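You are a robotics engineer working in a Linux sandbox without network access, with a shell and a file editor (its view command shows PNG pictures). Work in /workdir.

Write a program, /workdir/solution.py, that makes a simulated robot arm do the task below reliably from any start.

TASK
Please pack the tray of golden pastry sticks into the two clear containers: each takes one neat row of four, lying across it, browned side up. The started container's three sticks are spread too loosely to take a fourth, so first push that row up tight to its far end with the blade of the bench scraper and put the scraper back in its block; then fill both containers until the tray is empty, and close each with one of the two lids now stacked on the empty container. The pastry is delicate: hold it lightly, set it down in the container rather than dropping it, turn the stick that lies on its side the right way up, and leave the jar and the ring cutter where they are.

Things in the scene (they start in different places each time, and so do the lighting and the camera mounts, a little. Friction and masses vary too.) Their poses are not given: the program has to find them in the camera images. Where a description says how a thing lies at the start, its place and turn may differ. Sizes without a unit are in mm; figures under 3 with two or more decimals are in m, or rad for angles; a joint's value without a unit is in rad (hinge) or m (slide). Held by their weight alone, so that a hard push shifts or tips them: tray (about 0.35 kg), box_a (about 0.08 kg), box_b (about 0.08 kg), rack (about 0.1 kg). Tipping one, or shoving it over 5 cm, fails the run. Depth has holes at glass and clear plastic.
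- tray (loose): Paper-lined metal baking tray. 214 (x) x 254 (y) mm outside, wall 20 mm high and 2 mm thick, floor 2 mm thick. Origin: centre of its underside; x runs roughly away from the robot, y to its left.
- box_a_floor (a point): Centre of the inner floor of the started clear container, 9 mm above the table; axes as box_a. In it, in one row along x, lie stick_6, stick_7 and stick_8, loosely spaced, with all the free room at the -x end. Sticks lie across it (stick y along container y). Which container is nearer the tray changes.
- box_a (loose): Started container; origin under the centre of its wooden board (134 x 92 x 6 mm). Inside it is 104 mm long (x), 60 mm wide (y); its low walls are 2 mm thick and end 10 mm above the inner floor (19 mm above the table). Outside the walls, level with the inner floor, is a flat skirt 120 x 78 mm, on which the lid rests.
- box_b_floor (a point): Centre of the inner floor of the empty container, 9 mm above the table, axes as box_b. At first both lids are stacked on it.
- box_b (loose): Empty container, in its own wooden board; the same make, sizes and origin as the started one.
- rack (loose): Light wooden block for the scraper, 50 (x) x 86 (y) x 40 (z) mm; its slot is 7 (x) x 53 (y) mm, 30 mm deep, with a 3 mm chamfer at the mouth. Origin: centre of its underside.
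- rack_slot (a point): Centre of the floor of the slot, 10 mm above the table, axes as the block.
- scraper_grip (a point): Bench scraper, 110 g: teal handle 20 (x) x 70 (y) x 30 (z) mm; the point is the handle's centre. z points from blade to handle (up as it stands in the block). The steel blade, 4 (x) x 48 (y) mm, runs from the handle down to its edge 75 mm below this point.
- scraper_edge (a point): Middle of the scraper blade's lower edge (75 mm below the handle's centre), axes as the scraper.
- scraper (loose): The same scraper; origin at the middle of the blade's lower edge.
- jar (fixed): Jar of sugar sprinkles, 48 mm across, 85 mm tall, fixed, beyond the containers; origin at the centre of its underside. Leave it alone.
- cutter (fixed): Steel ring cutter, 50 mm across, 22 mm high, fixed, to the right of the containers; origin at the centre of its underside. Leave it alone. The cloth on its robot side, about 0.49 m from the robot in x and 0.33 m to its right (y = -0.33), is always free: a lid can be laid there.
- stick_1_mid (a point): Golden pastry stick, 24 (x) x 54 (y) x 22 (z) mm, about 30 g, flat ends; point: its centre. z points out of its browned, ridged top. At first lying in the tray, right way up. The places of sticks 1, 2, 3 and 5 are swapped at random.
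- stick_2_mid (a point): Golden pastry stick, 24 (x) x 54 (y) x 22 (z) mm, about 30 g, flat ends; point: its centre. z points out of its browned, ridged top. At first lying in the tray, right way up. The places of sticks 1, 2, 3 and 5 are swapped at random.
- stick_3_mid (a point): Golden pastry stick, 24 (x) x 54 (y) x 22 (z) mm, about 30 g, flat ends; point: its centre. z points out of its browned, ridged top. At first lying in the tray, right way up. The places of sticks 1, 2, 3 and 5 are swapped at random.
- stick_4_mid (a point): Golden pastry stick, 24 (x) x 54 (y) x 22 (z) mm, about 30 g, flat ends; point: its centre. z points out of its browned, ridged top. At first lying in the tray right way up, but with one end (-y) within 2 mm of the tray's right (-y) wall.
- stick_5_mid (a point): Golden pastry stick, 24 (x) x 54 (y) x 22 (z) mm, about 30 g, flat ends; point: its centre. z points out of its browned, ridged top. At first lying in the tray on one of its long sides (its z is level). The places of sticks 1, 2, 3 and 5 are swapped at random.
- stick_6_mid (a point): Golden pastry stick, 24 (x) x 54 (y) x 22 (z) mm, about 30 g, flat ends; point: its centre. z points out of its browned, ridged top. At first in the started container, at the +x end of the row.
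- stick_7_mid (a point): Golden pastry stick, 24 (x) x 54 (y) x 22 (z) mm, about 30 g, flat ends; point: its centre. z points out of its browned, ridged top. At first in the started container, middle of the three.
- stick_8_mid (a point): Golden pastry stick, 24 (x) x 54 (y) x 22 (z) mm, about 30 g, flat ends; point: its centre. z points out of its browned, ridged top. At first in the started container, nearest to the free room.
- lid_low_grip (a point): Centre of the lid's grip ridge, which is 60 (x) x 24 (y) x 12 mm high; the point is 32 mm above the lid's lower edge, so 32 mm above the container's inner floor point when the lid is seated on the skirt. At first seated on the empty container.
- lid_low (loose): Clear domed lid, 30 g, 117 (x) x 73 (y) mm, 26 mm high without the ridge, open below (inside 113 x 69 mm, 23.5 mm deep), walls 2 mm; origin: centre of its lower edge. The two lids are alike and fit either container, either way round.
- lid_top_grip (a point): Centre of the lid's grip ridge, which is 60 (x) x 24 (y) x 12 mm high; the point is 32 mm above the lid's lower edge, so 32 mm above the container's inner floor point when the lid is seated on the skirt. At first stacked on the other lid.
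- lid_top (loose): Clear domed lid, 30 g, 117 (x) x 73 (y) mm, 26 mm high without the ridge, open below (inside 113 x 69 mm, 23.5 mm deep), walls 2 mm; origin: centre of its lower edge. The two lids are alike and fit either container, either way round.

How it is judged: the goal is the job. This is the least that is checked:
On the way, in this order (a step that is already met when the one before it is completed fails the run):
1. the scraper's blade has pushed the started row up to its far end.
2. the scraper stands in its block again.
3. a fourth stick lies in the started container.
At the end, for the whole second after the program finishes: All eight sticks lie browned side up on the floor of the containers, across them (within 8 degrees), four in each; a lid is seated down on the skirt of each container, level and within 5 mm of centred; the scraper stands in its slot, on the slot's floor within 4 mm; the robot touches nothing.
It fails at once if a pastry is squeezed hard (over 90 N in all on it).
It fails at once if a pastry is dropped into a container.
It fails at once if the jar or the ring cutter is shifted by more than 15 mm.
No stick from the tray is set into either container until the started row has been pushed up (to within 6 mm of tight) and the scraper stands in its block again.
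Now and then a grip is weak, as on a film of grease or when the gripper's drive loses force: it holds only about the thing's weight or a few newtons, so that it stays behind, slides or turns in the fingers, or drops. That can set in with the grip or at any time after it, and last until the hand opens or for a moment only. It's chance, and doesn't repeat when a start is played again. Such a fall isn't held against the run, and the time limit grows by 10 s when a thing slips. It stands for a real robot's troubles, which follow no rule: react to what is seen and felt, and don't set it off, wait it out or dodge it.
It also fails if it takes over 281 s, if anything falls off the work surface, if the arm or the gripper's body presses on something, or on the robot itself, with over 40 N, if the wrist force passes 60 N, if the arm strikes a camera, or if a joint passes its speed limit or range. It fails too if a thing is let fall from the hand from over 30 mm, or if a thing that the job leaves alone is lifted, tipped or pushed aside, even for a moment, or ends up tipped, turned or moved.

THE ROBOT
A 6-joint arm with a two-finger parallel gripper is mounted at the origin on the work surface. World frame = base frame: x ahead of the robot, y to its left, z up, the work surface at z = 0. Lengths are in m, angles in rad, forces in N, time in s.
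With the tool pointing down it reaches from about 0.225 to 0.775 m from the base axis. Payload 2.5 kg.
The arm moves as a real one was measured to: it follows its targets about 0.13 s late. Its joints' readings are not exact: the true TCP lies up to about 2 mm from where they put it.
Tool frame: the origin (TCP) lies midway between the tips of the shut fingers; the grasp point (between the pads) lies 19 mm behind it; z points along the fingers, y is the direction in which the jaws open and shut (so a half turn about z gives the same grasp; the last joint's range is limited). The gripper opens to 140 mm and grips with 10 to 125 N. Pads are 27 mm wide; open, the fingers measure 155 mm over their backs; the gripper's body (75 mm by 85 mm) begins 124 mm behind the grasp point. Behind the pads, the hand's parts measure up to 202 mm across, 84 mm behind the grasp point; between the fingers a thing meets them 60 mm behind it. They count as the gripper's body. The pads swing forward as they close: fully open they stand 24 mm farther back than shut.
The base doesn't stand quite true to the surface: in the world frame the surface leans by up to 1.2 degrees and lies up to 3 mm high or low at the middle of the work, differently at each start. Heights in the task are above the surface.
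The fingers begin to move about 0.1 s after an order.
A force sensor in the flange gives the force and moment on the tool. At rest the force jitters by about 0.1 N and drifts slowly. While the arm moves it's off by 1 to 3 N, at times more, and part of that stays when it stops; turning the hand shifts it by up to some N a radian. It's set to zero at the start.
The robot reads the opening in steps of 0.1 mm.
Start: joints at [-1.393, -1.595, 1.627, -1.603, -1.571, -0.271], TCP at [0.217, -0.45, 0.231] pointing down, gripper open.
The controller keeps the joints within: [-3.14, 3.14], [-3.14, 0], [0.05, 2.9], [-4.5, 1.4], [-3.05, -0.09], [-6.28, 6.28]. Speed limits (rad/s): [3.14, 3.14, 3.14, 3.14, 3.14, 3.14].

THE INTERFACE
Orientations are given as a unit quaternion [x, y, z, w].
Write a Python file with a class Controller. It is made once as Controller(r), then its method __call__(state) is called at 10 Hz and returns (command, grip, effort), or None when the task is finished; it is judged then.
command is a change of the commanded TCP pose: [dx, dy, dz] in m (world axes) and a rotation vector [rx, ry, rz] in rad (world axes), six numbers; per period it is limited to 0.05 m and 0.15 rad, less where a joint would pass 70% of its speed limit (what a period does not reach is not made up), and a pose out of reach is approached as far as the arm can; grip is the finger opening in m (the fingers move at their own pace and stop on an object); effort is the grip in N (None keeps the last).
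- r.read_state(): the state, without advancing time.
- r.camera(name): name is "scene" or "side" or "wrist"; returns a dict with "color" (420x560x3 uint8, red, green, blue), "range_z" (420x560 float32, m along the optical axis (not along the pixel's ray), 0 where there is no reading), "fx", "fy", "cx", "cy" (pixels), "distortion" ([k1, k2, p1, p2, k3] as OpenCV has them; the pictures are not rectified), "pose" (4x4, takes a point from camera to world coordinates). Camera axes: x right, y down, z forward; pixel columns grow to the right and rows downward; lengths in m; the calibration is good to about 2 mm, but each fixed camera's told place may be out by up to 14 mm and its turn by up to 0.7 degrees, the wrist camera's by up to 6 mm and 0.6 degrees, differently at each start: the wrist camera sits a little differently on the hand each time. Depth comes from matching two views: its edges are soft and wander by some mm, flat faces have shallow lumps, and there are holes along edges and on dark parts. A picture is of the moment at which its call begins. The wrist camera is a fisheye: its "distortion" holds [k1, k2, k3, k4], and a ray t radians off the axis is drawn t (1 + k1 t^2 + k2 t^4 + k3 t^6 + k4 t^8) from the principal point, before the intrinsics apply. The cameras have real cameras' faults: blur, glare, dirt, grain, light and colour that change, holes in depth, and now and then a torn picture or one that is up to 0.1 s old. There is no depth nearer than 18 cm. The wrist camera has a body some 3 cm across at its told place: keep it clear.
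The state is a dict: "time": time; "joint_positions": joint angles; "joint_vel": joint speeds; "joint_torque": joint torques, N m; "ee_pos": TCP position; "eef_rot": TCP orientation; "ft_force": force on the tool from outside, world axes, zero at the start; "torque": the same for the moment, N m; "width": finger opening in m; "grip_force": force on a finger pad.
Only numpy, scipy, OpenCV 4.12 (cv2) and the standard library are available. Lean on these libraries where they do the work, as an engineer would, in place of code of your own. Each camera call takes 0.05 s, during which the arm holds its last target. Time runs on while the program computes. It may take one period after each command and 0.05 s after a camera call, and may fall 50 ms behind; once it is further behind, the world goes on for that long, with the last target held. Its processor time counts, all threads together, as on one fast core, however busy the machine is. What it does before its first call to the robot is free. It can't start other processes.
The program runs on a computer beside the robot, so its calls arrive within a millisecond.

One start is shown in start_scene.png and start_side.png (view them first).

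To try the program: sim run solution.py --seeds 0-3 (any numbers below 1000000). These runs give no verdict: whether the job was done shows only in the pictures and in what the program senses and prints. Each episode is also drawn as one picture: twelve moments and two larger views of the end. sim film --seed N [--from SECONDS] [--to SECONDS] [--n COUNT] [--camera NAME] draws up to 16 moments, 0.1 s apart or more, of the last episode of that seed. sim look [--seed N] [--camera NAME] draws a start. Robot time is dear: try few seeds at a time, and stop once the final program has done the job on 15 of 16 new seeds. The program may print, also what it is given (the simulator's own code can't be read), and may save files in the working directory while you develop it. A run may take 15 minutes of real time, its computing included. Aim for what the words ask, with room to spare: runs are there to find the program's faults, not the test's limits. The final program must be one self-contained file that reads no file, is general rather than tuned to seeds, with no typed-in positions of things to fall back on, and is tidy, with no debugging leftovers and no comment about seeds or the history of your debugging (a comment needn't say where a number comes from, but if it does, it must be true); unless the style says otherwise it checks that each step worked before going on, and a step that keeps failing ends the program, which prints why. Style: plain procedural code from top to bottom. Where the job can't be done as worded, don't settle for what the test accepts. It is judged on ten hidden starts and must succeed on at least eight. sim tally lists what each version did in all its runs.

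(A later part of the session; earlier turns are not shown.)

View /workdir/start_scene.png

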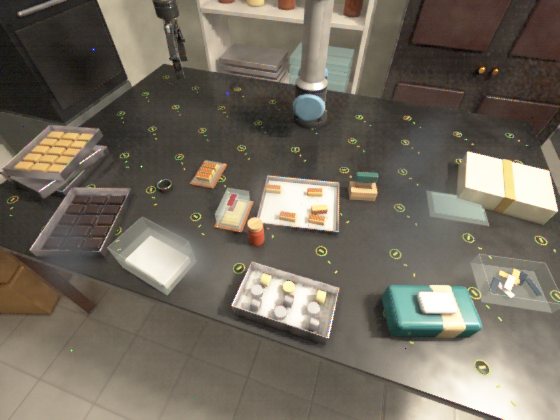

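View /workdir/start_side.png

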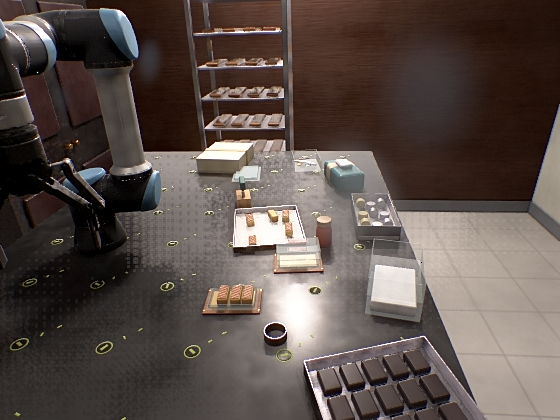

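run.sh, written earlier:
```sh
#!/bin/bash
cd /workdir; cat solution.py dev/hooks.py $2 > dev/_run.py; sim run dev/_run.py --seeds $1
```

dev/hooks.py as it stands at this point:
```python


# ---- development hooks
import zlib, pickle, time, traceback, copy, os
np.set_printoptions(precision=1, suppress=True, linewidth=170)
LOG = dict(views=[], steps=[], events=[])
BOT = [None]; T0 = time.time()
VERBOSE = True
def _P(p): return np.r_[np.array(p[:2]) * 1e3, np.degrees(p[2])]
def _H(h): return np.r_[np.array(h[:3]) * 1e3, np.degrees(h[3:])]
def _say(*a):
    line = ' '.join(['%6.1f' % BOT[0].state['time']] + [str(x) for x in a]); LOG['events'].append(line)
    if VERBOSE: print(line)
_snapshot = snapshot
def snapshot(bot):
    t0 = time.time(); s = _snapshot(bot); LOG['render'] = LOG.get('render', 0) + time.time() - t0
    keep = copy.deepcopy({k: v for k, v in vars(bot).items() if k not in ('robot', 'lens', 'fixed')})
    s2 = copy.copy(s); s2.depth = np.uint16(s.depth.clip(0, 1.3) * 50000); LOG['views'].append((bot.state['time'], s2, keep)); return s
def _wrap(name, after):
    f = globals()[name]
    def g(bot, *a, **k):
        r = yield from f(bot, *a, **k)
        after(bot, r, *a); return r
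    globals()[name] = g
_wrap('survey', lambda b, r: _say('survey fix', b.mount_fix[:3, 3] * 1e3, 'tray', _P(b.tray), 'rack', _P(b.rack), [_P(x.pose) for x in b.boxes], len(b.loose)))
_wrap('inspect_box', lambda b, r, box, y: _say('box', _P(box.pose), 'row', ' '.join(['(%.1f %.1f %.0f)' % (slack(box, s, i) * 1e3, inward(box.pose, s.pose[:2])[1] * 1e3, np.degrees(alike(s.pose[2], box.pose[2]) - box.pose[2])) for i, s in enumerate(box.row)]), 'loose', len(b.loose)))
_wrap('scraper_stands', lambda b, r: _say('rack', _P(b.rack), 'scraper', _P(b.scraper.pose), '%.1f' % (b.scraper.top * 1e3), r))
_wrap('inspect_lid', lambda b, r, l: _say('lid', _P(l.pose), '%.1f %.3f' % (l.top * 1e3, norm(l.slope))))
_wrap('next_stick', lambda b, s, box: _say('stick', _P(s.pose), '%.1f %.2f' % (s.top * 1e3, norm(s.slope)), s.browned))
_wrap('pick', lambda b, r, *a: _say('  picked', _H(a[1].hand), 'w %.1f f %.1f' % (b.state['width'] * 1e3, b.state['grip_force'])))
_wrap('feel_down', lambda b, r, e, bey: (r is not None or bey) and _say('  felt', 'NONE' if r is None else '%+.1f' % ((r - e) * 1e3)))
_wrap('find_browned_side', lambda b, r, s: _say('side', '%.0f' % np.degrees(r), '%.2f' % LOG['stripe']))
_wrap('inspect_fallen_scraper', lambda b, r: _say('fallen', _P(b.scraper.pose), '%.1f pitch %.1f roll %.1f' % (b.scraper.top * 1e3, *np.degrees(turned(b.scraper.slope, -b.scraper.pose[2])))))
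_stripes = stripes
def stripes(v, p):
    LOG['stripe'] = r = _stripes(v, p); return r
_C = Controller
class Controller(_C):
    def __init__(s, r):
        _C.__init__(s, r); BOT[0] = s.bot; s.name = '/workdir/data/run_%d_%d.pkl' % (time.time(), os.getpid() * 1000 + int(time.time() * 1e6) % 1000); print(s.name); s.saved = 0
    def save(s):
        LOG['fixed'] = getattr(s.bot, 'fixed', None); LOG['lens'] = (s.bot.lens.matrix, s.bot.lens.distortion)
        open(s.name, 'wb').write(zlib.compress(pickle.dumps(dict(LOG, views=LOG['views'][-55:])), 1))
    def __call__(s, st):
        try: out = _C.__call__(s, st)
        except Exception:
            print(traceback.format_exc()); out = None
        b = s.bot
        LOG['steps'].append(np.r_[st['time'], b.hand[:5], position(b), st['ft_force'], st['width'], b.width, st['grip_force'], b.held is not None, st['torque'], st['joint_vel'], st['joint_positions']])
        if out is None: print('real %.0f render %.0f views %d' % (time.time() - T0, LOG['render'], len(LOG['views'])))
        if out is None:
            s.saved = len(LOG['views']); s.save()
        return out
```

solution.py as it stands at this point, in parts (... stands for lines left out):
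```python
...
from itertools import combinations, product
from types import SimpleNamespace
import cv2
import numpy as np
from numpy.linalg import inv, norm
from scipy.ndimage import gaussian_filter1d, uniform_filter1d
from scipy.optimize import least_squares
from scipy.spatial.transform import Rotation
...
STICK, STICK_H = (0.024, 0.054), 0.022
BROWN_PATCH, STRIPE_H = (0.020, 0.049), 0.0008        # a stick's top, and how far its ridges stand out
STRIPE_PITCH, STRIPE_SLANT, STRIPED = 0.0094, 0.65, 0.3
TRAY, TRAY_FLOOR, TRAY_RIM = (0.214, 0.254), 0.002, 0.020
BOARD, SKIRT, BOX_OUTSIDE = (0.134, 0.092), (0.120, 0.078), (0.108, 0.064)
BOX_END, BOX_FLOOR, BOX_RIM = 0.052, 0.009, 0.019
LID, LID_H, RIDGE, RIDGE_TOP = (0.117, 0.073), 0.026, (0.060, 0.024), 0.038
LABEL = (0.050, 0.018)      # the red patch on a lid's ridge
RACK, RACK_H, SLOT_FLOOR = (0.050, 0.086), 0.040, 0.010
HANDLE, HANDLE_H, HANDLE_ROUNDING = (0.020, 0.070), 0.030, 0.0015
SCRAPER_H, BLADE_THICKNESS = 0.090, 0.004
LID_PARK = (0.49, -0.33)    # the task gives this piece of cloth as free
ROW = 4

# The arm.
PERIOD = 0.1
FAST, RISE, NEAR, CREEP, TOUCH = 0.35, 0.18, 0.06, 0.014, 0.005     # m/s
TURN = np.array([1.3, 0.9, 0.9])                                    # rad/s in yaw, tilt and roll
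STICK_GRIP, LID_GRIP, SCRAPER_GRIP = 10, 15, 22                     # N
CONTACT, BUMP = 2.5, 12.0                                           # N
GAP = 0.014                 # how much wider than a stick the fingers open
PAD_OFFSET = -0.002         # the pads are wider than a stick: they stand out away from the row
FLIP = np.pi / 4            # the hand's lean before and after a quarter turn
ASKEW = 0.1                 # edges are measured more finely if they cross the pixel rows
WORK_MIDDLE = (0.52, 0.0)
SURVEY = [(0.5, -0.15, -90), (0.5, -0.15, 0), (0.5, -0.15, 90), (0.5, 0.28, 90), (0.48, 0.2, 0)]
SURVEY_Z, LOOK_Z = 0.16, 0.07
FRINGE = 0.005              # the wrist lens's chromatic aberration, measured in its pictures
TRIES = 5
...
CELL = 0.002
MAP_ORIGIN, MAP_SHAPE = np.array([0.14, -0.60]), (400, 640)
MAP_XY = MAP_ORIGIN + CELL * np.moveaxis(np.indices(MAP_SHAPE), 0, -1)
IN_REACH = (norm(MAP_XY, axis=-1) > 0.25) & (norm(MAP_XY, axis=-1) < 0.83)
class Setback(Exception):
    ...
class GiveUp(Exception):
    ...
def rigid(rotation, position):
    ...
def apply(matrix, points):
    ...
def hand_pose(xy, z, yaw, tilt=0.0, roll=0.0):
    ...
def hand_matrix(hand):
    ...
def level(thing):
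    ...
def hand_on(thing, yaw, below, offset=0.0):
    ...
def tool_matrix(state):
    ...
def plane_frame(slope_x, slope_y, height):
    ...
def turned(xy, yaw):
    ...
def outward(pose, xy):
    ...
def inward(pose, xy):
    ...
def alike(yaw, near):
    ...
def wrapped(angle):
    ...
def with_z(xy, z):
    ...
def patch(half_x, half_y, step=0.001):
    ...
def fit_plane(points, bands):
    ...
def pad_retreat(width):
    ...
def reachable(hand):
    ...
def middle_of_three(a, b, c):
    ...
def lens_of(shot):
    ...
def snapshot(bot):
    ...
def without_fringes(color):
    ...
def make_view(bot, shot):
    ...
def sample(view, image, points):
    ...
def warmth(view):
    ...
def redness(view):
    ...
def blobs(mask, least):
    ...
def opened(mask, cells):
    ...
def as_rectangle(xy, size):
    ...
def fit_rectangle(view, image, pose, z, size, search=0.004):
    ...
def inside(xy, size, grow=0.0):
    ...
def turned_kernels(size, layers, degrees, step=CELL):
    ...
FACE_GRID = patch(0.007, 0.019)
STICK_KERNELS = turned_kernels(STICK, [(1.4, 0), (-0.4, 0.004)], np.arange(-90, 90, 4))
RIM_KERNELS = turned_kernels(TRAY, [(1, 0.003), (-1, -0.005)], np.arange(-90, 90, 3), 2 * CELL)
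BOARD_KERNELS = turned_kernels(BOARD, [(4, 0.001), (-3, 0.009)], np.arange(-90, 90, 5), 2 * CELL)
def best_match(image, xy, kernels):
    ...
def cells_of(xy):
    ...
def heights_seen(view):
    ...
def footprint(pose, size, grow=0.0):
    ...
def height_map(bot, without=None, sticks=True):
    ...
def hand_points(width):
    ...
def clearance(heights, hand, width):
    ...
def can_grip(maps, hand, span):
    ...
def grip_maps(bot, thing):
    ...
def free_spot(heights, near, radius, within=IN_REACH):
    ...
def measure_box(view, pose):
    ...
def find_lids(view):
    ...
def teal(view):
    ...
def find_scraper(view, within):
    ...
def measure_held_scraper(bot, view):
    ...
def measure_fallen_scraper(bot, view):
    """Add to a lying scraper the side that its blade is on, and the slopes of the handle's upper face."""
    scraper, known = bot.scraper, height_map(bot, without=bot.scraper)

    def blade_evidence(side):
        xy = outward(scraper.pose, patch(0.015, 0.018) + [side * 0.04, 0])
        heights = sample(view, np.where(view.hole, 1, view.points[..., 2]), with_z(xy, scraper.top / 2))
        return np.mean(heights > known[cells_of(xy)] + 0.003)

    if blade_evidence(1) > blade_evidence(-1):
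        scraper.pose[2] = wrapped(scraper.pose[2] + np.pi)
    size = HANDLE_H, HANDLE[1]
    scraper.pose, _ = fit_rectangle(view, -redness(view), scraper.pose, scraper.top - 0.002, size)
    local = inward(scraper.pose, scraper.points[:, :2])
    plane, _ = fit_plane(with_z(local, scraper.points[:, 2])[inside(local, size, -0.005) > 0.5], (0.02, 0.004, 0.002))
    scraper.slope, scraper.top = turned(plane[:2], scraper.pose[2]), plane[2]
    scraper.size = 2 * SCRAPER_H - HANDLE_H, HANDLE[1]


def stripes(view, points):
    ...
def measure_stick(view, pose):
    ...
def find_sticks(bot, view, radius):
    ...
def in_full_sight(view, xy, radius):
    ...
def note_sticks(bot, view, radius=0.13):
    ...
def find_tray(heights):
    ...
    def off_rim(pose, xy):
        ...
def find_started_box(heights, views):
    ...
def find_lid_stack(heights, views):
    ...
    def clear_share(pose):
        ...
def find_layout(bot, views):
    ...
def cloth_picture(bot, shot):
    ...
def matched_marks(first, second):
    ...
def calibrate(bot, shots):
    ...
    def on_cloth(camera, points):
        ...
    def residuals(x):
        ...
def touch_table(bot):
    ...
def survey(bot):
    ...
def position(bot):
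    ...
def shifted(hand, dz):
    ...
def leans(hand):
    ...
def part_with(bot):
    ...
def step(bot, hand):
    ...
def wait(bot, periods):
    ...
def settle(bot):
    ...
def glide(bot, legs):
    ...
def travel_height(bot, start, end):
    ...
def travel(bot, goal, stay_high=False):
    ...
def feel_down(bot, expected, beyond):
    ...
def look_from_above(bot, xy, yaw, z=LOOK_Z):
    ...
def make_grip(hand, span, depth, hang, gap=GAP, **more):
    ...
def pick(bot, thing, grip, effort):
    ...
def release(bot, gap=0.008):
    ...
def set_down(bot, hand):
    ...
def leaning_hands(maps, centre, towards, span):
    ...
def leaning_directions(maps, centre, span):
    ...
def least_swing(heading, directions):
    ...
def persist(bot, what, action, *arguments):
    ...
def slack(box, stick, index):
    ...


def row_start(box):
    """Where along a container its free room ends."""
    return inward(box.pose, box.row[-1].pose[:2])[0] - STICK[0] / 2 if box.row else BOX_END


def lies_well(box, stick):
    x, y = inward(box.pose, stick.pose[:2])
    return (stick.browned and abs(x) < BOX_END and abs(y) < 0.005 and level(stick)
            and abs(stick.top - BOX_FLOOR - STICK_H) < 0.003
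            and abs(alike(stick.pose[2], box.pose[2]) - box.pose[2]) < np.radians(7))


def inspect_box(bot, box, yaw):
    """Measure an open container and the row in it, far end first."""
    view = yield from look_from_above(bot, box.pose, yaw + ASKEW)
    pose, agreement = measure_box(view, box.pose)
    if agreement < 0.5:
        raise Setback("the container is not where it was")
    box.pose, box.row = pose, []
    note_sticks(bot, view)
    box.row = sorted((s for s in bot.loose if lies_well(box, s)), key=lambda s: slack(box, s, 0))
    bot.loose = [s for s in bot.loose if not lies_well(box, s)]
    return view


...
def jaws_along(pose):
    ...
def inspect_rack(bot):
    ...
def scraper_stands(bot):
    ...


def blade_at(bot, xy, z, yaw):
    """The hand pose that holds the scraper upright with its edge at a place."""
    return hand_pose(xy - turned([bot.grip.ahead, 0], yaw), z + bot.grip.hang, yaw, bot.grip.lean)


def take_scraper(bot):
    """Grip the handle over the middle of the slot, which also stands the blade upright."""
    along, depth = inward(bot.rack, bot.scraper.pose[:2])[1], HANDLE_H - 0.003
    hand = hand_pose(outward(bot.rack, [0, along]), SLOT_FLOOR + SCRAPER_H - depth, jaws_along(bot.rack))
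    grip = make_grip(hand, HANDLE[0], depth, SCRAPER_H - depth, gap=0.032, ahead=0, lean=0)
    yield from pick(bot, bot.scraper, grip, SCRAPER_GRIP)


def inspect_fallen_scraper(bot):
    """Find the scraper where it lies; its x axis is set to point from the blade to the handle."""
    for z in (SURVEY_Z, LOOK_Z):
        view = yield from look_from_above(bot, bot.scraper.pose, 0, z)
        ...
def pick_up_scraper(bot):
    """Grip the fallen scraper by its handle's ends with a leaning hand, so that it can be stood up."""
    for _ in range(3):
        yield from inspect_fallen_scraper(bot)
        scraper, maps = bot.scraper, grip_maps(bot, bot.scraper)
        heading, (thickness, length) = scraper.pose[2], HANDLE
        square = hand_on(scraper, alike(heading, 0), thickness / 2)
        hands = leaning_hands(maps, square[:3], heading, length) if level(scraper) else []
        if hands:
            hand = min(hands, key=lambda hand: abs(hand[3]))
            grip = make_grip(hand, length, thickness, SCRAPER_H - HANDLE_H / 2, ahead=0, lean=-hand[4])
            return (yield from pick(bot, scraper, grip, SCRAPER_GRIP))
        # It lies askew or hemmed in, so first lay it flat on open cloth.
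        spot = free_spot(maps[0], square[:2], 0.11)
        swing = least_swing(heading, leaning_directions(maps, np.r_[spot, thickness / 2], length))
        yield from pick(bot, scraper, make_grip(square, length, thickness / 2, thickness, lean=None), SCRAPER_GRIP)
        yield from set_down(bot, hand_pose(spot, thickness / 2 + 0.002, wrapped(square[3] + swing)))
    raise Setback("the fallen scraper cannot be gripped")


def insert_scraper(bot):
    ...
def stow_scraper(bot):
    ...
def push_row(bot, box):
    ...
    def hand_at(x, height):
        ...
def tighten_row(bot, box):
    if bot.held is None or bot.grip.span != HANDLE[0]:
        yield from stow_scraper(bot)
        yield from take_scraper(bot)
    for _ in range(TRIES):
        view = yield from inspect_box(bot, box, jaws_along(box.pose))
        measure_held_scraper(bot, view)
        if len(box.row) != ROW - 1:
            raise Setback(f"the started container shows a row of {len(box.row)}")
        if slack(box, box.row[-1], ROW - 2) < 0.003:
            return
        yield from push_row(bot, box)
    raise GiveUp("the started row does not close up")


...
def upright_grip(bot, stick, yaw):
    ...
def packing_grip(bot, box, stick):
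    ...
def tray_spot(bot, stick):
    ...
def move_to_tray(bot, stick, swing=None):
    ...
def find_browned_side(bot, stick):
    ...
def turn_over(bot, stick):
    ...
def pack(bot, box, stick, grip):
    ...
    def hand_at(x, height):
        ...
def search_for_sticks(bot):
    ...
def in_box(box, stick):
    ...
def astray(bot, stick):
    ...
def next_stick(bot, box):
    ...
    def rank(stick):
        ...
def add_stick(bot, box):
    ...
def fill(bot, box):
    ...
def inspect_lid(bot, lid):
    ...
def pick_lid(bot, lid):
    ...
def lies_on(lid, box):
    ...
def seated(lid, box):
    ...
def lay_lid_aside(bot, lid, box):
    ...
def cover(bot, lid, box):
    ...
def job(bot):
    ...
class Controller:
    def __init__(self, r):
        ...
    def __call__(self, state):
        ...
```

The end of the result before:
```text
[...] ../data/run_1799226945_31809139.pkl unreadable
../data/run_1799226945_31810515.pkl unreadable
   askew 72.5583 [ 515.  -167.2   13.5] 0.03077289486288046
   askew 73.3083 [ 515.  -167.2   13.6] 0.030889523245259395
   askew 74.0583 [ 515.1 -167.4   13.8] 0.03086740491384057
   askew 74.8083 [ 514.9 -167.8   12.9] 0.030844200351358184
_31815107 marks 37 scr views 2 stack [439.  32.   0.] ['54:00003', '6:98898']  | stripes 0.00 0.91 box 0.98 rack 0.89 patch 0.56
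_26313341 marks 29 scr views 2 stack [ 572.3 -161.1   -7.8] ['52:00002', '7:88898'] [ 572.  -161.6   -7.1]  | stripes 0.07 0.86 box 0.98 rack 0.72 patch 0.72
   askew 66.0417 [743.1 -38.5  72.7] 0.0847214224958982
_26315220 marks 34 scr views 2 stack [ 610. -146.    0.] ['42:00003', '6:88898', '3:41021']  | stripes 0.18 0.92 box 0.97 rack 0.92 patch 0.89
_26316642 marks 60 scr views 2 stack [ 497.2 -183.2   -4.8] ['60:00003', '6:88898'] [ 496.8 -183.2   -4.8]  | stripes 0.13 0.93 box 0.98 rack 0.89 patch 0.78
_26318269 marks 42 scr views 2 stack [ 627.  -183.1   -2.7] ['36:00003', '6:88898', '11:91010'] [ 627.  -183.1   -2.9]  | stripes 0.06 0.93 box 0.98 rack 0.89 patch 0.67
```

```bash
cd /workdir; rm data/run_1799226945_31809139.pkl data/run_1799226945_31810515.pkl; python3 - <<'E'
h=open('solution.py').read()
def rep(a,b):
    global h
    assert h.count(a)>=1,a
    h=h.replace(a,b)
rep('''    """Add to a lying scraper the side that its blade is on, and the slopes of the handle's upper face."""''','''    """Add to a dropped scraper the slope of its handle's upper face, and the side that its blade is on."""''')
rep('''    size = HANDLE_H, HANDLE[1]
''','''    scraper.on_edge = scraper.top > SCRAPER_H - 0.015
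    size = HANDLE if scraper.on_edge else (HANDLE_H, HANDLE[1])
''')
rep('''def take_scraper(bot):
    """Grip the handle over the middle of the slot, which also stands the blade upright."""
    along, depth = inward(bot.rack, bot.scraper.pose[:2])[1], HANDLE_H - 0.003
    hand = hand_pose(outward(bot.rack, [0, along]), SLOT_FLOOR + SCRAPER_H - depth, jaws_along(bot.rack))
    grip = make_grip(hand, HANDLE[0], depth, SCRAPER_H - depth, gap=0.032, ahead=0, lean=0)
    yield from pick(bot, bot.scraper, grip, SCRAPER_GRIP)
''','''def grip_handle(bot, hand):
    grip = make_grip(hand, HANDLE[0], HANDLE_DEPTH, SCRAPER_H - HANDLE_DEPTH, gap=0.032, ahead=0, lean=0)
    yield from pick(bot, bot.scraper, grip, SCRAPER_GRIP)


def take_scraper(bot):
    """Grip the handle over the middle of the slot, which also stands the blade upright."""
    middle = outward(bot.rack, [0, inward(bot.rack, bot.scraper.pose[:2])[1]])
    yield from grip_handle(bot, hand_pose(middle, SLOT_FLOOR + SCRAPER_H - HANDLE_DEPTH, jaws_along(bot.rack)))
''')
rep("GAP = 0.014 ","HANDLE_DEPTH = 0.027        # how far the fingers reach down the scraper's handle\nGAP = 0.014 ")
rep('''    """Grip the fallen scraper by its handle's ends with a leaning hand, so that it can be stood up."""''','''    """Pick up the dropped scraper; if it lies flat, by the handle's ends with a leaning hand, to stand it up."""''')
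rep('''        heading, (thickness, length) = scraper.pose[2], HANDLE
''','''        if scraper.on_edge:
            return (yield from grip_handle(bot, hand_on(scraper, jaws_along(scraper.pose), HANDLE_DEPTH)))
        heading, (thickness, length) = scraper.pose[2], HANDLE
''')
rep('''    return inward(box.pose, box.row[-1].pose[:2])[0] - STICK[0] / 2 if box.row else BOX_END
''','''    if not box.row:
        return BOX_END
    last = box.row[-1].pose
    askew = max(abs(alike(last[2], box.pose[2]) - box.pose[2]) - 0.04, 0)
    return inward(box.pose, last[:2])[0] - STICK[0] / 2 - askew * STICK[1] / 2
''')
rep("def lies_well(box, stick):","def lies_well(box, stick, degrees):")
rep("< np.radians(7))","< np.radians(degrees))")
rep('''def inspect_box(bot, box, yaw):
    """Measure an open container and the row in it, far end first."""''','''def inspect_box(bot, box, yaw, degrees=7):
    """Measure an open container and its row, far end first: the sticks that lie across it within `degrees`."""''')
rep("lies_well(box, s)","lies_well(box, s, degrees)")
rep("inspect_box(bot, box, jaws_along(box.pose))","inspect_box(bot, box, jaws_along(box.pose), 25)")
open('solution.py','w').write(h)
s=open('dev/hooks.py').read()
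s=s.replace("lambda b, r, box, y:","lambda b, r, box, *y:")
open('dev/hooks.py','w').write(s)
E
cat > dev/inj2.py <<'E'

FLAG = dict(done=False, n=0)
def _after_push(b, r, box):
    if not FLAG['done']: FLAG.update(done=True, n=int(np.random.default_rng(int(box.pose[0] * 1e6)).choice([5, 7]))); _say('### STAYS BEHIND')
_wrap('push_row', _after_push)
_C2 = Controller
class Controller(_C2):
    def __call__(s, st):
        out = _C2.__call__(s, st)
        if out is not None and FLAG['n'] > 0 and s.bot.held is not None:
            FLAG['n'] -= 1; return out[0], 0.0208, out[2]
        return out
def fill(bot, box):
    yield from inspect_box(bot, box, box.pose[2])
    raise GiveUp('test over')
E
time dev/run.sh 1,30,31 dev/inj2.py | cut -c1-170
```

```text
seed 1: ran (77.52 s, 1.92 s of it while the program computed)
  peaks (forces smoothed over 0.04 s; joint_speed as a share of its limit): {'wrist_N': 18.59, 'joint_speed': 0.38}
  printed:
    /workdir/data/run_1799228062_17317049.pkl
      15.6   felt -10.4
      15.6 survey fix [ 3.  -2.5 -2.3] tray [502.5 157.1   6.6] rack [532.9 382.4 -12.6] [array([ 554.6, -304.4,   -1.2]), array([ 610., -146.,    0.])] 7
      18.3 rack [532.6 380.9 -12.8] scraper [532.4 380.6 -12.6] 100.8 True
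      23.0   picked [532.6 380.6  73.   77.2   0.    0. ] w 19.1 f 22.7
      26.4 box [ 554.7 -303.6   -1.2] row (1.5 0.6 1) (8.1 0.3 -1) (11.8 0.6 -1) loose 4
      30.3   felt +0.3
      32.7 ### STAYS BEHIND
    34 s, pushing the row up: it slipped out of the fingers
      36.6 rack [532.7 380.9 -13.1] scraper [ 535.2 -372.8    4.7] 141.1 False
      40.7 fallen [ 529.5 -302.6  179.2] 99.2 pitch -0.5 roll 0.2
      46.4   picked [ 529.5 -302.6   72.2   89.2    0.    -0. ] w 19.1 f 22.7
      53.5   felt +0.8
      55.3 rack [532.8 381.2 -12.9] scraper [532.9 380.1 -12.7] 100.8 True
      60.0   picked [532.6 380.1  73.   77.1   0.    0. ] w 19.1 f 22.7
      63.4 box [ 555.6 -303.7   -1.2] row (-0.2 0.5 -0) (0.3 0.5 0) (0.4 0.8 -0) loose 4
      70.9   felt +0.8
      72.7 rack [532.8 381.1 -12.7] scraper [533.1 380.5 -12.9] 100.8 True
      75.7 box [ 555.5 -304.1   -1.2] row (-0.6 0.4 0) (-0.2 0.3 -1) (-0.1 0.4 -0) loose 4
    Stopped after 76 s: test over.
    real 134 render 33 views 16
seed 30: ran (74.18 s, 2.98 s of it while the program computed)
  peaks (forces smoothed over 0.04 s; joint_speed as a share of its limit): {'wrist_N': 14.62, 'joint_speed': 0.38}
  printed:
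    /workdir/data/run_1799228062_17320482.pkl
      16.4   felt -7.8
      16.4 survey fix [-2.  -4.  -5.2] tray [517.1 214.6 -17. ] rack [575.7 419.8   3.3] [array([471. , -53.9,  -5.3]), array([ 445., -228.,    0.])] 7
      19.3 rack [576.1 420.8   3.7] scraper [576.1 420.    3.8] 100.6 True
      24.0   picked [576.1 420.   73.   93.7   0.    0. ] w 19.1 f 22.7
      26.7 box [471.2 -53.8  -5.3] row (3.1 -0.1 0) (9.0 0.6 2) (10.8 0.4 1) loose 4
      30.8   felt +0.6
      33.2 ### STAYS BEHIND
    34 s, pushing the row up: it slipped out of the fingers
      36.4 rack [576.2 420.3   3.7] scraper [445.8 -62.1  -3.3] 173.9 False
      40.3 fallen [446.9 -50.6  -5.7] 99.6 pitch -0.2 roll -0.0
      45.8   picked [446.9 -50.6  72.6  84.3   0.   -0. ] w 19.1 f 22.5
      52.1   felt +0.6
      53.8 rack [576.2 420.5   4. ] scraper [576.8 419.5   3.7] 100.6 True
      58.4   picked [576.3 419.5  73.   94.    0.    0. ] w 19.1 f 22.7
      61.1 box [472.4 -54.   -5.4] row (1.0 0.3 -1) (-1.5 0.5 -1) (-0.4 0.6 -1) loose 4
      67.8   felt +0.6
      69.5 rack [576.2 420.6   4.1] scraper [576.6 419.8   3.9] 100.6 True
      72.3 box [472.2 -54.1  -5.3] row (-0.2 0.5 -0) (-0.2 1.0 -0) (-0.1 1.1 -1) loose 4
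    Stopped after 72 s: test over.
    real 124 render 38 views 16
seed 31: ran (77.84 s, 2.04 s of it while the program computed)
  peaks (forces smoothed over 0.04 s; joint_speed as a share of its limit): {'wrist_N': 17.86, 'joint_speed': 0.38}
  printed:
    /workdir/data/run_1799228062_17318863.pkl
      15.9   felt -10.4
      15.9 survey fix [-4.6  2.7 -1. ] tray [495.8 166.5   9.9] rack [590.4 385.8  -7.3] [array([ 599.4, -317.7,   -4.4]), array([ 640.1, -150.5,    6.7])] 7
      18.7 rack [590.4 384.7  -7.7] scraper [590.3 384.8  -7.4] 100.6 True
      23.3   picked [590.4 384.7  73.   82.3   0.    0. ] w 19.1 f 22.8
      26.7 box [ 599.  -317.4   -4.3] row (3.6 0.1 1) (9.5 1.0 -1) (13.7 -0.1 -1) loose 4
      30.7   felt +0.3
      33.2 ### STAYS BEHIND
    34 s, pushing the row up: it slipped out of the fingers
      37.0 rack [590.4 384.4  -7.5] scraper [ 575.8 -385.4    1.7] 141.0 False
      41.1 fallen [ 573.2 -315.8   -5.1] 99.2 pitch 1.0 roll -0.2
      46.6   picked [ 573.2 -315.8   72.2   84.9    0.    -0. ] w 19.1 f 22.8
      53.8   felt +0.7
      55.6 rack [590.5 384.3  -7.9] scraper [590.5 384.7  -7.6] 100.6 True
      60.2   picked [590.5 384.7  73.   82.1   0.    0. ] w 19.1 f 22.8
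      63.6 box [ 599.8 -317.4   -4.4] row (-0.6 0.1 -0) (0.2 1.1 -0) (0.3 0.0 -0) loose 4
      71.1   felt +0.8
      72.9 rack [590.4 384.3  -7.6] scraper [590.9 387.1  -7.9] 100.5 True
      76.0 box [ 599.8 -317.6   -4.4] row (-0.6 -0.0 -0) (-0.3 1.0 -0) (-0.1 -0.1 -0) loose 4
    Stopped after 76 s: test over.
    real 131 render 39 views 16
seed 1 drawn, picture: /workdir/pics/film_25_1.png
seed 30 drawn, picture: /workdir/pics/film_25_30.png
seed 31 drawn, picture: /workdir/pics/film_25_31.png
3 run

real	2m22.917s
user	0m0.040s
sys	0m0.030s
```

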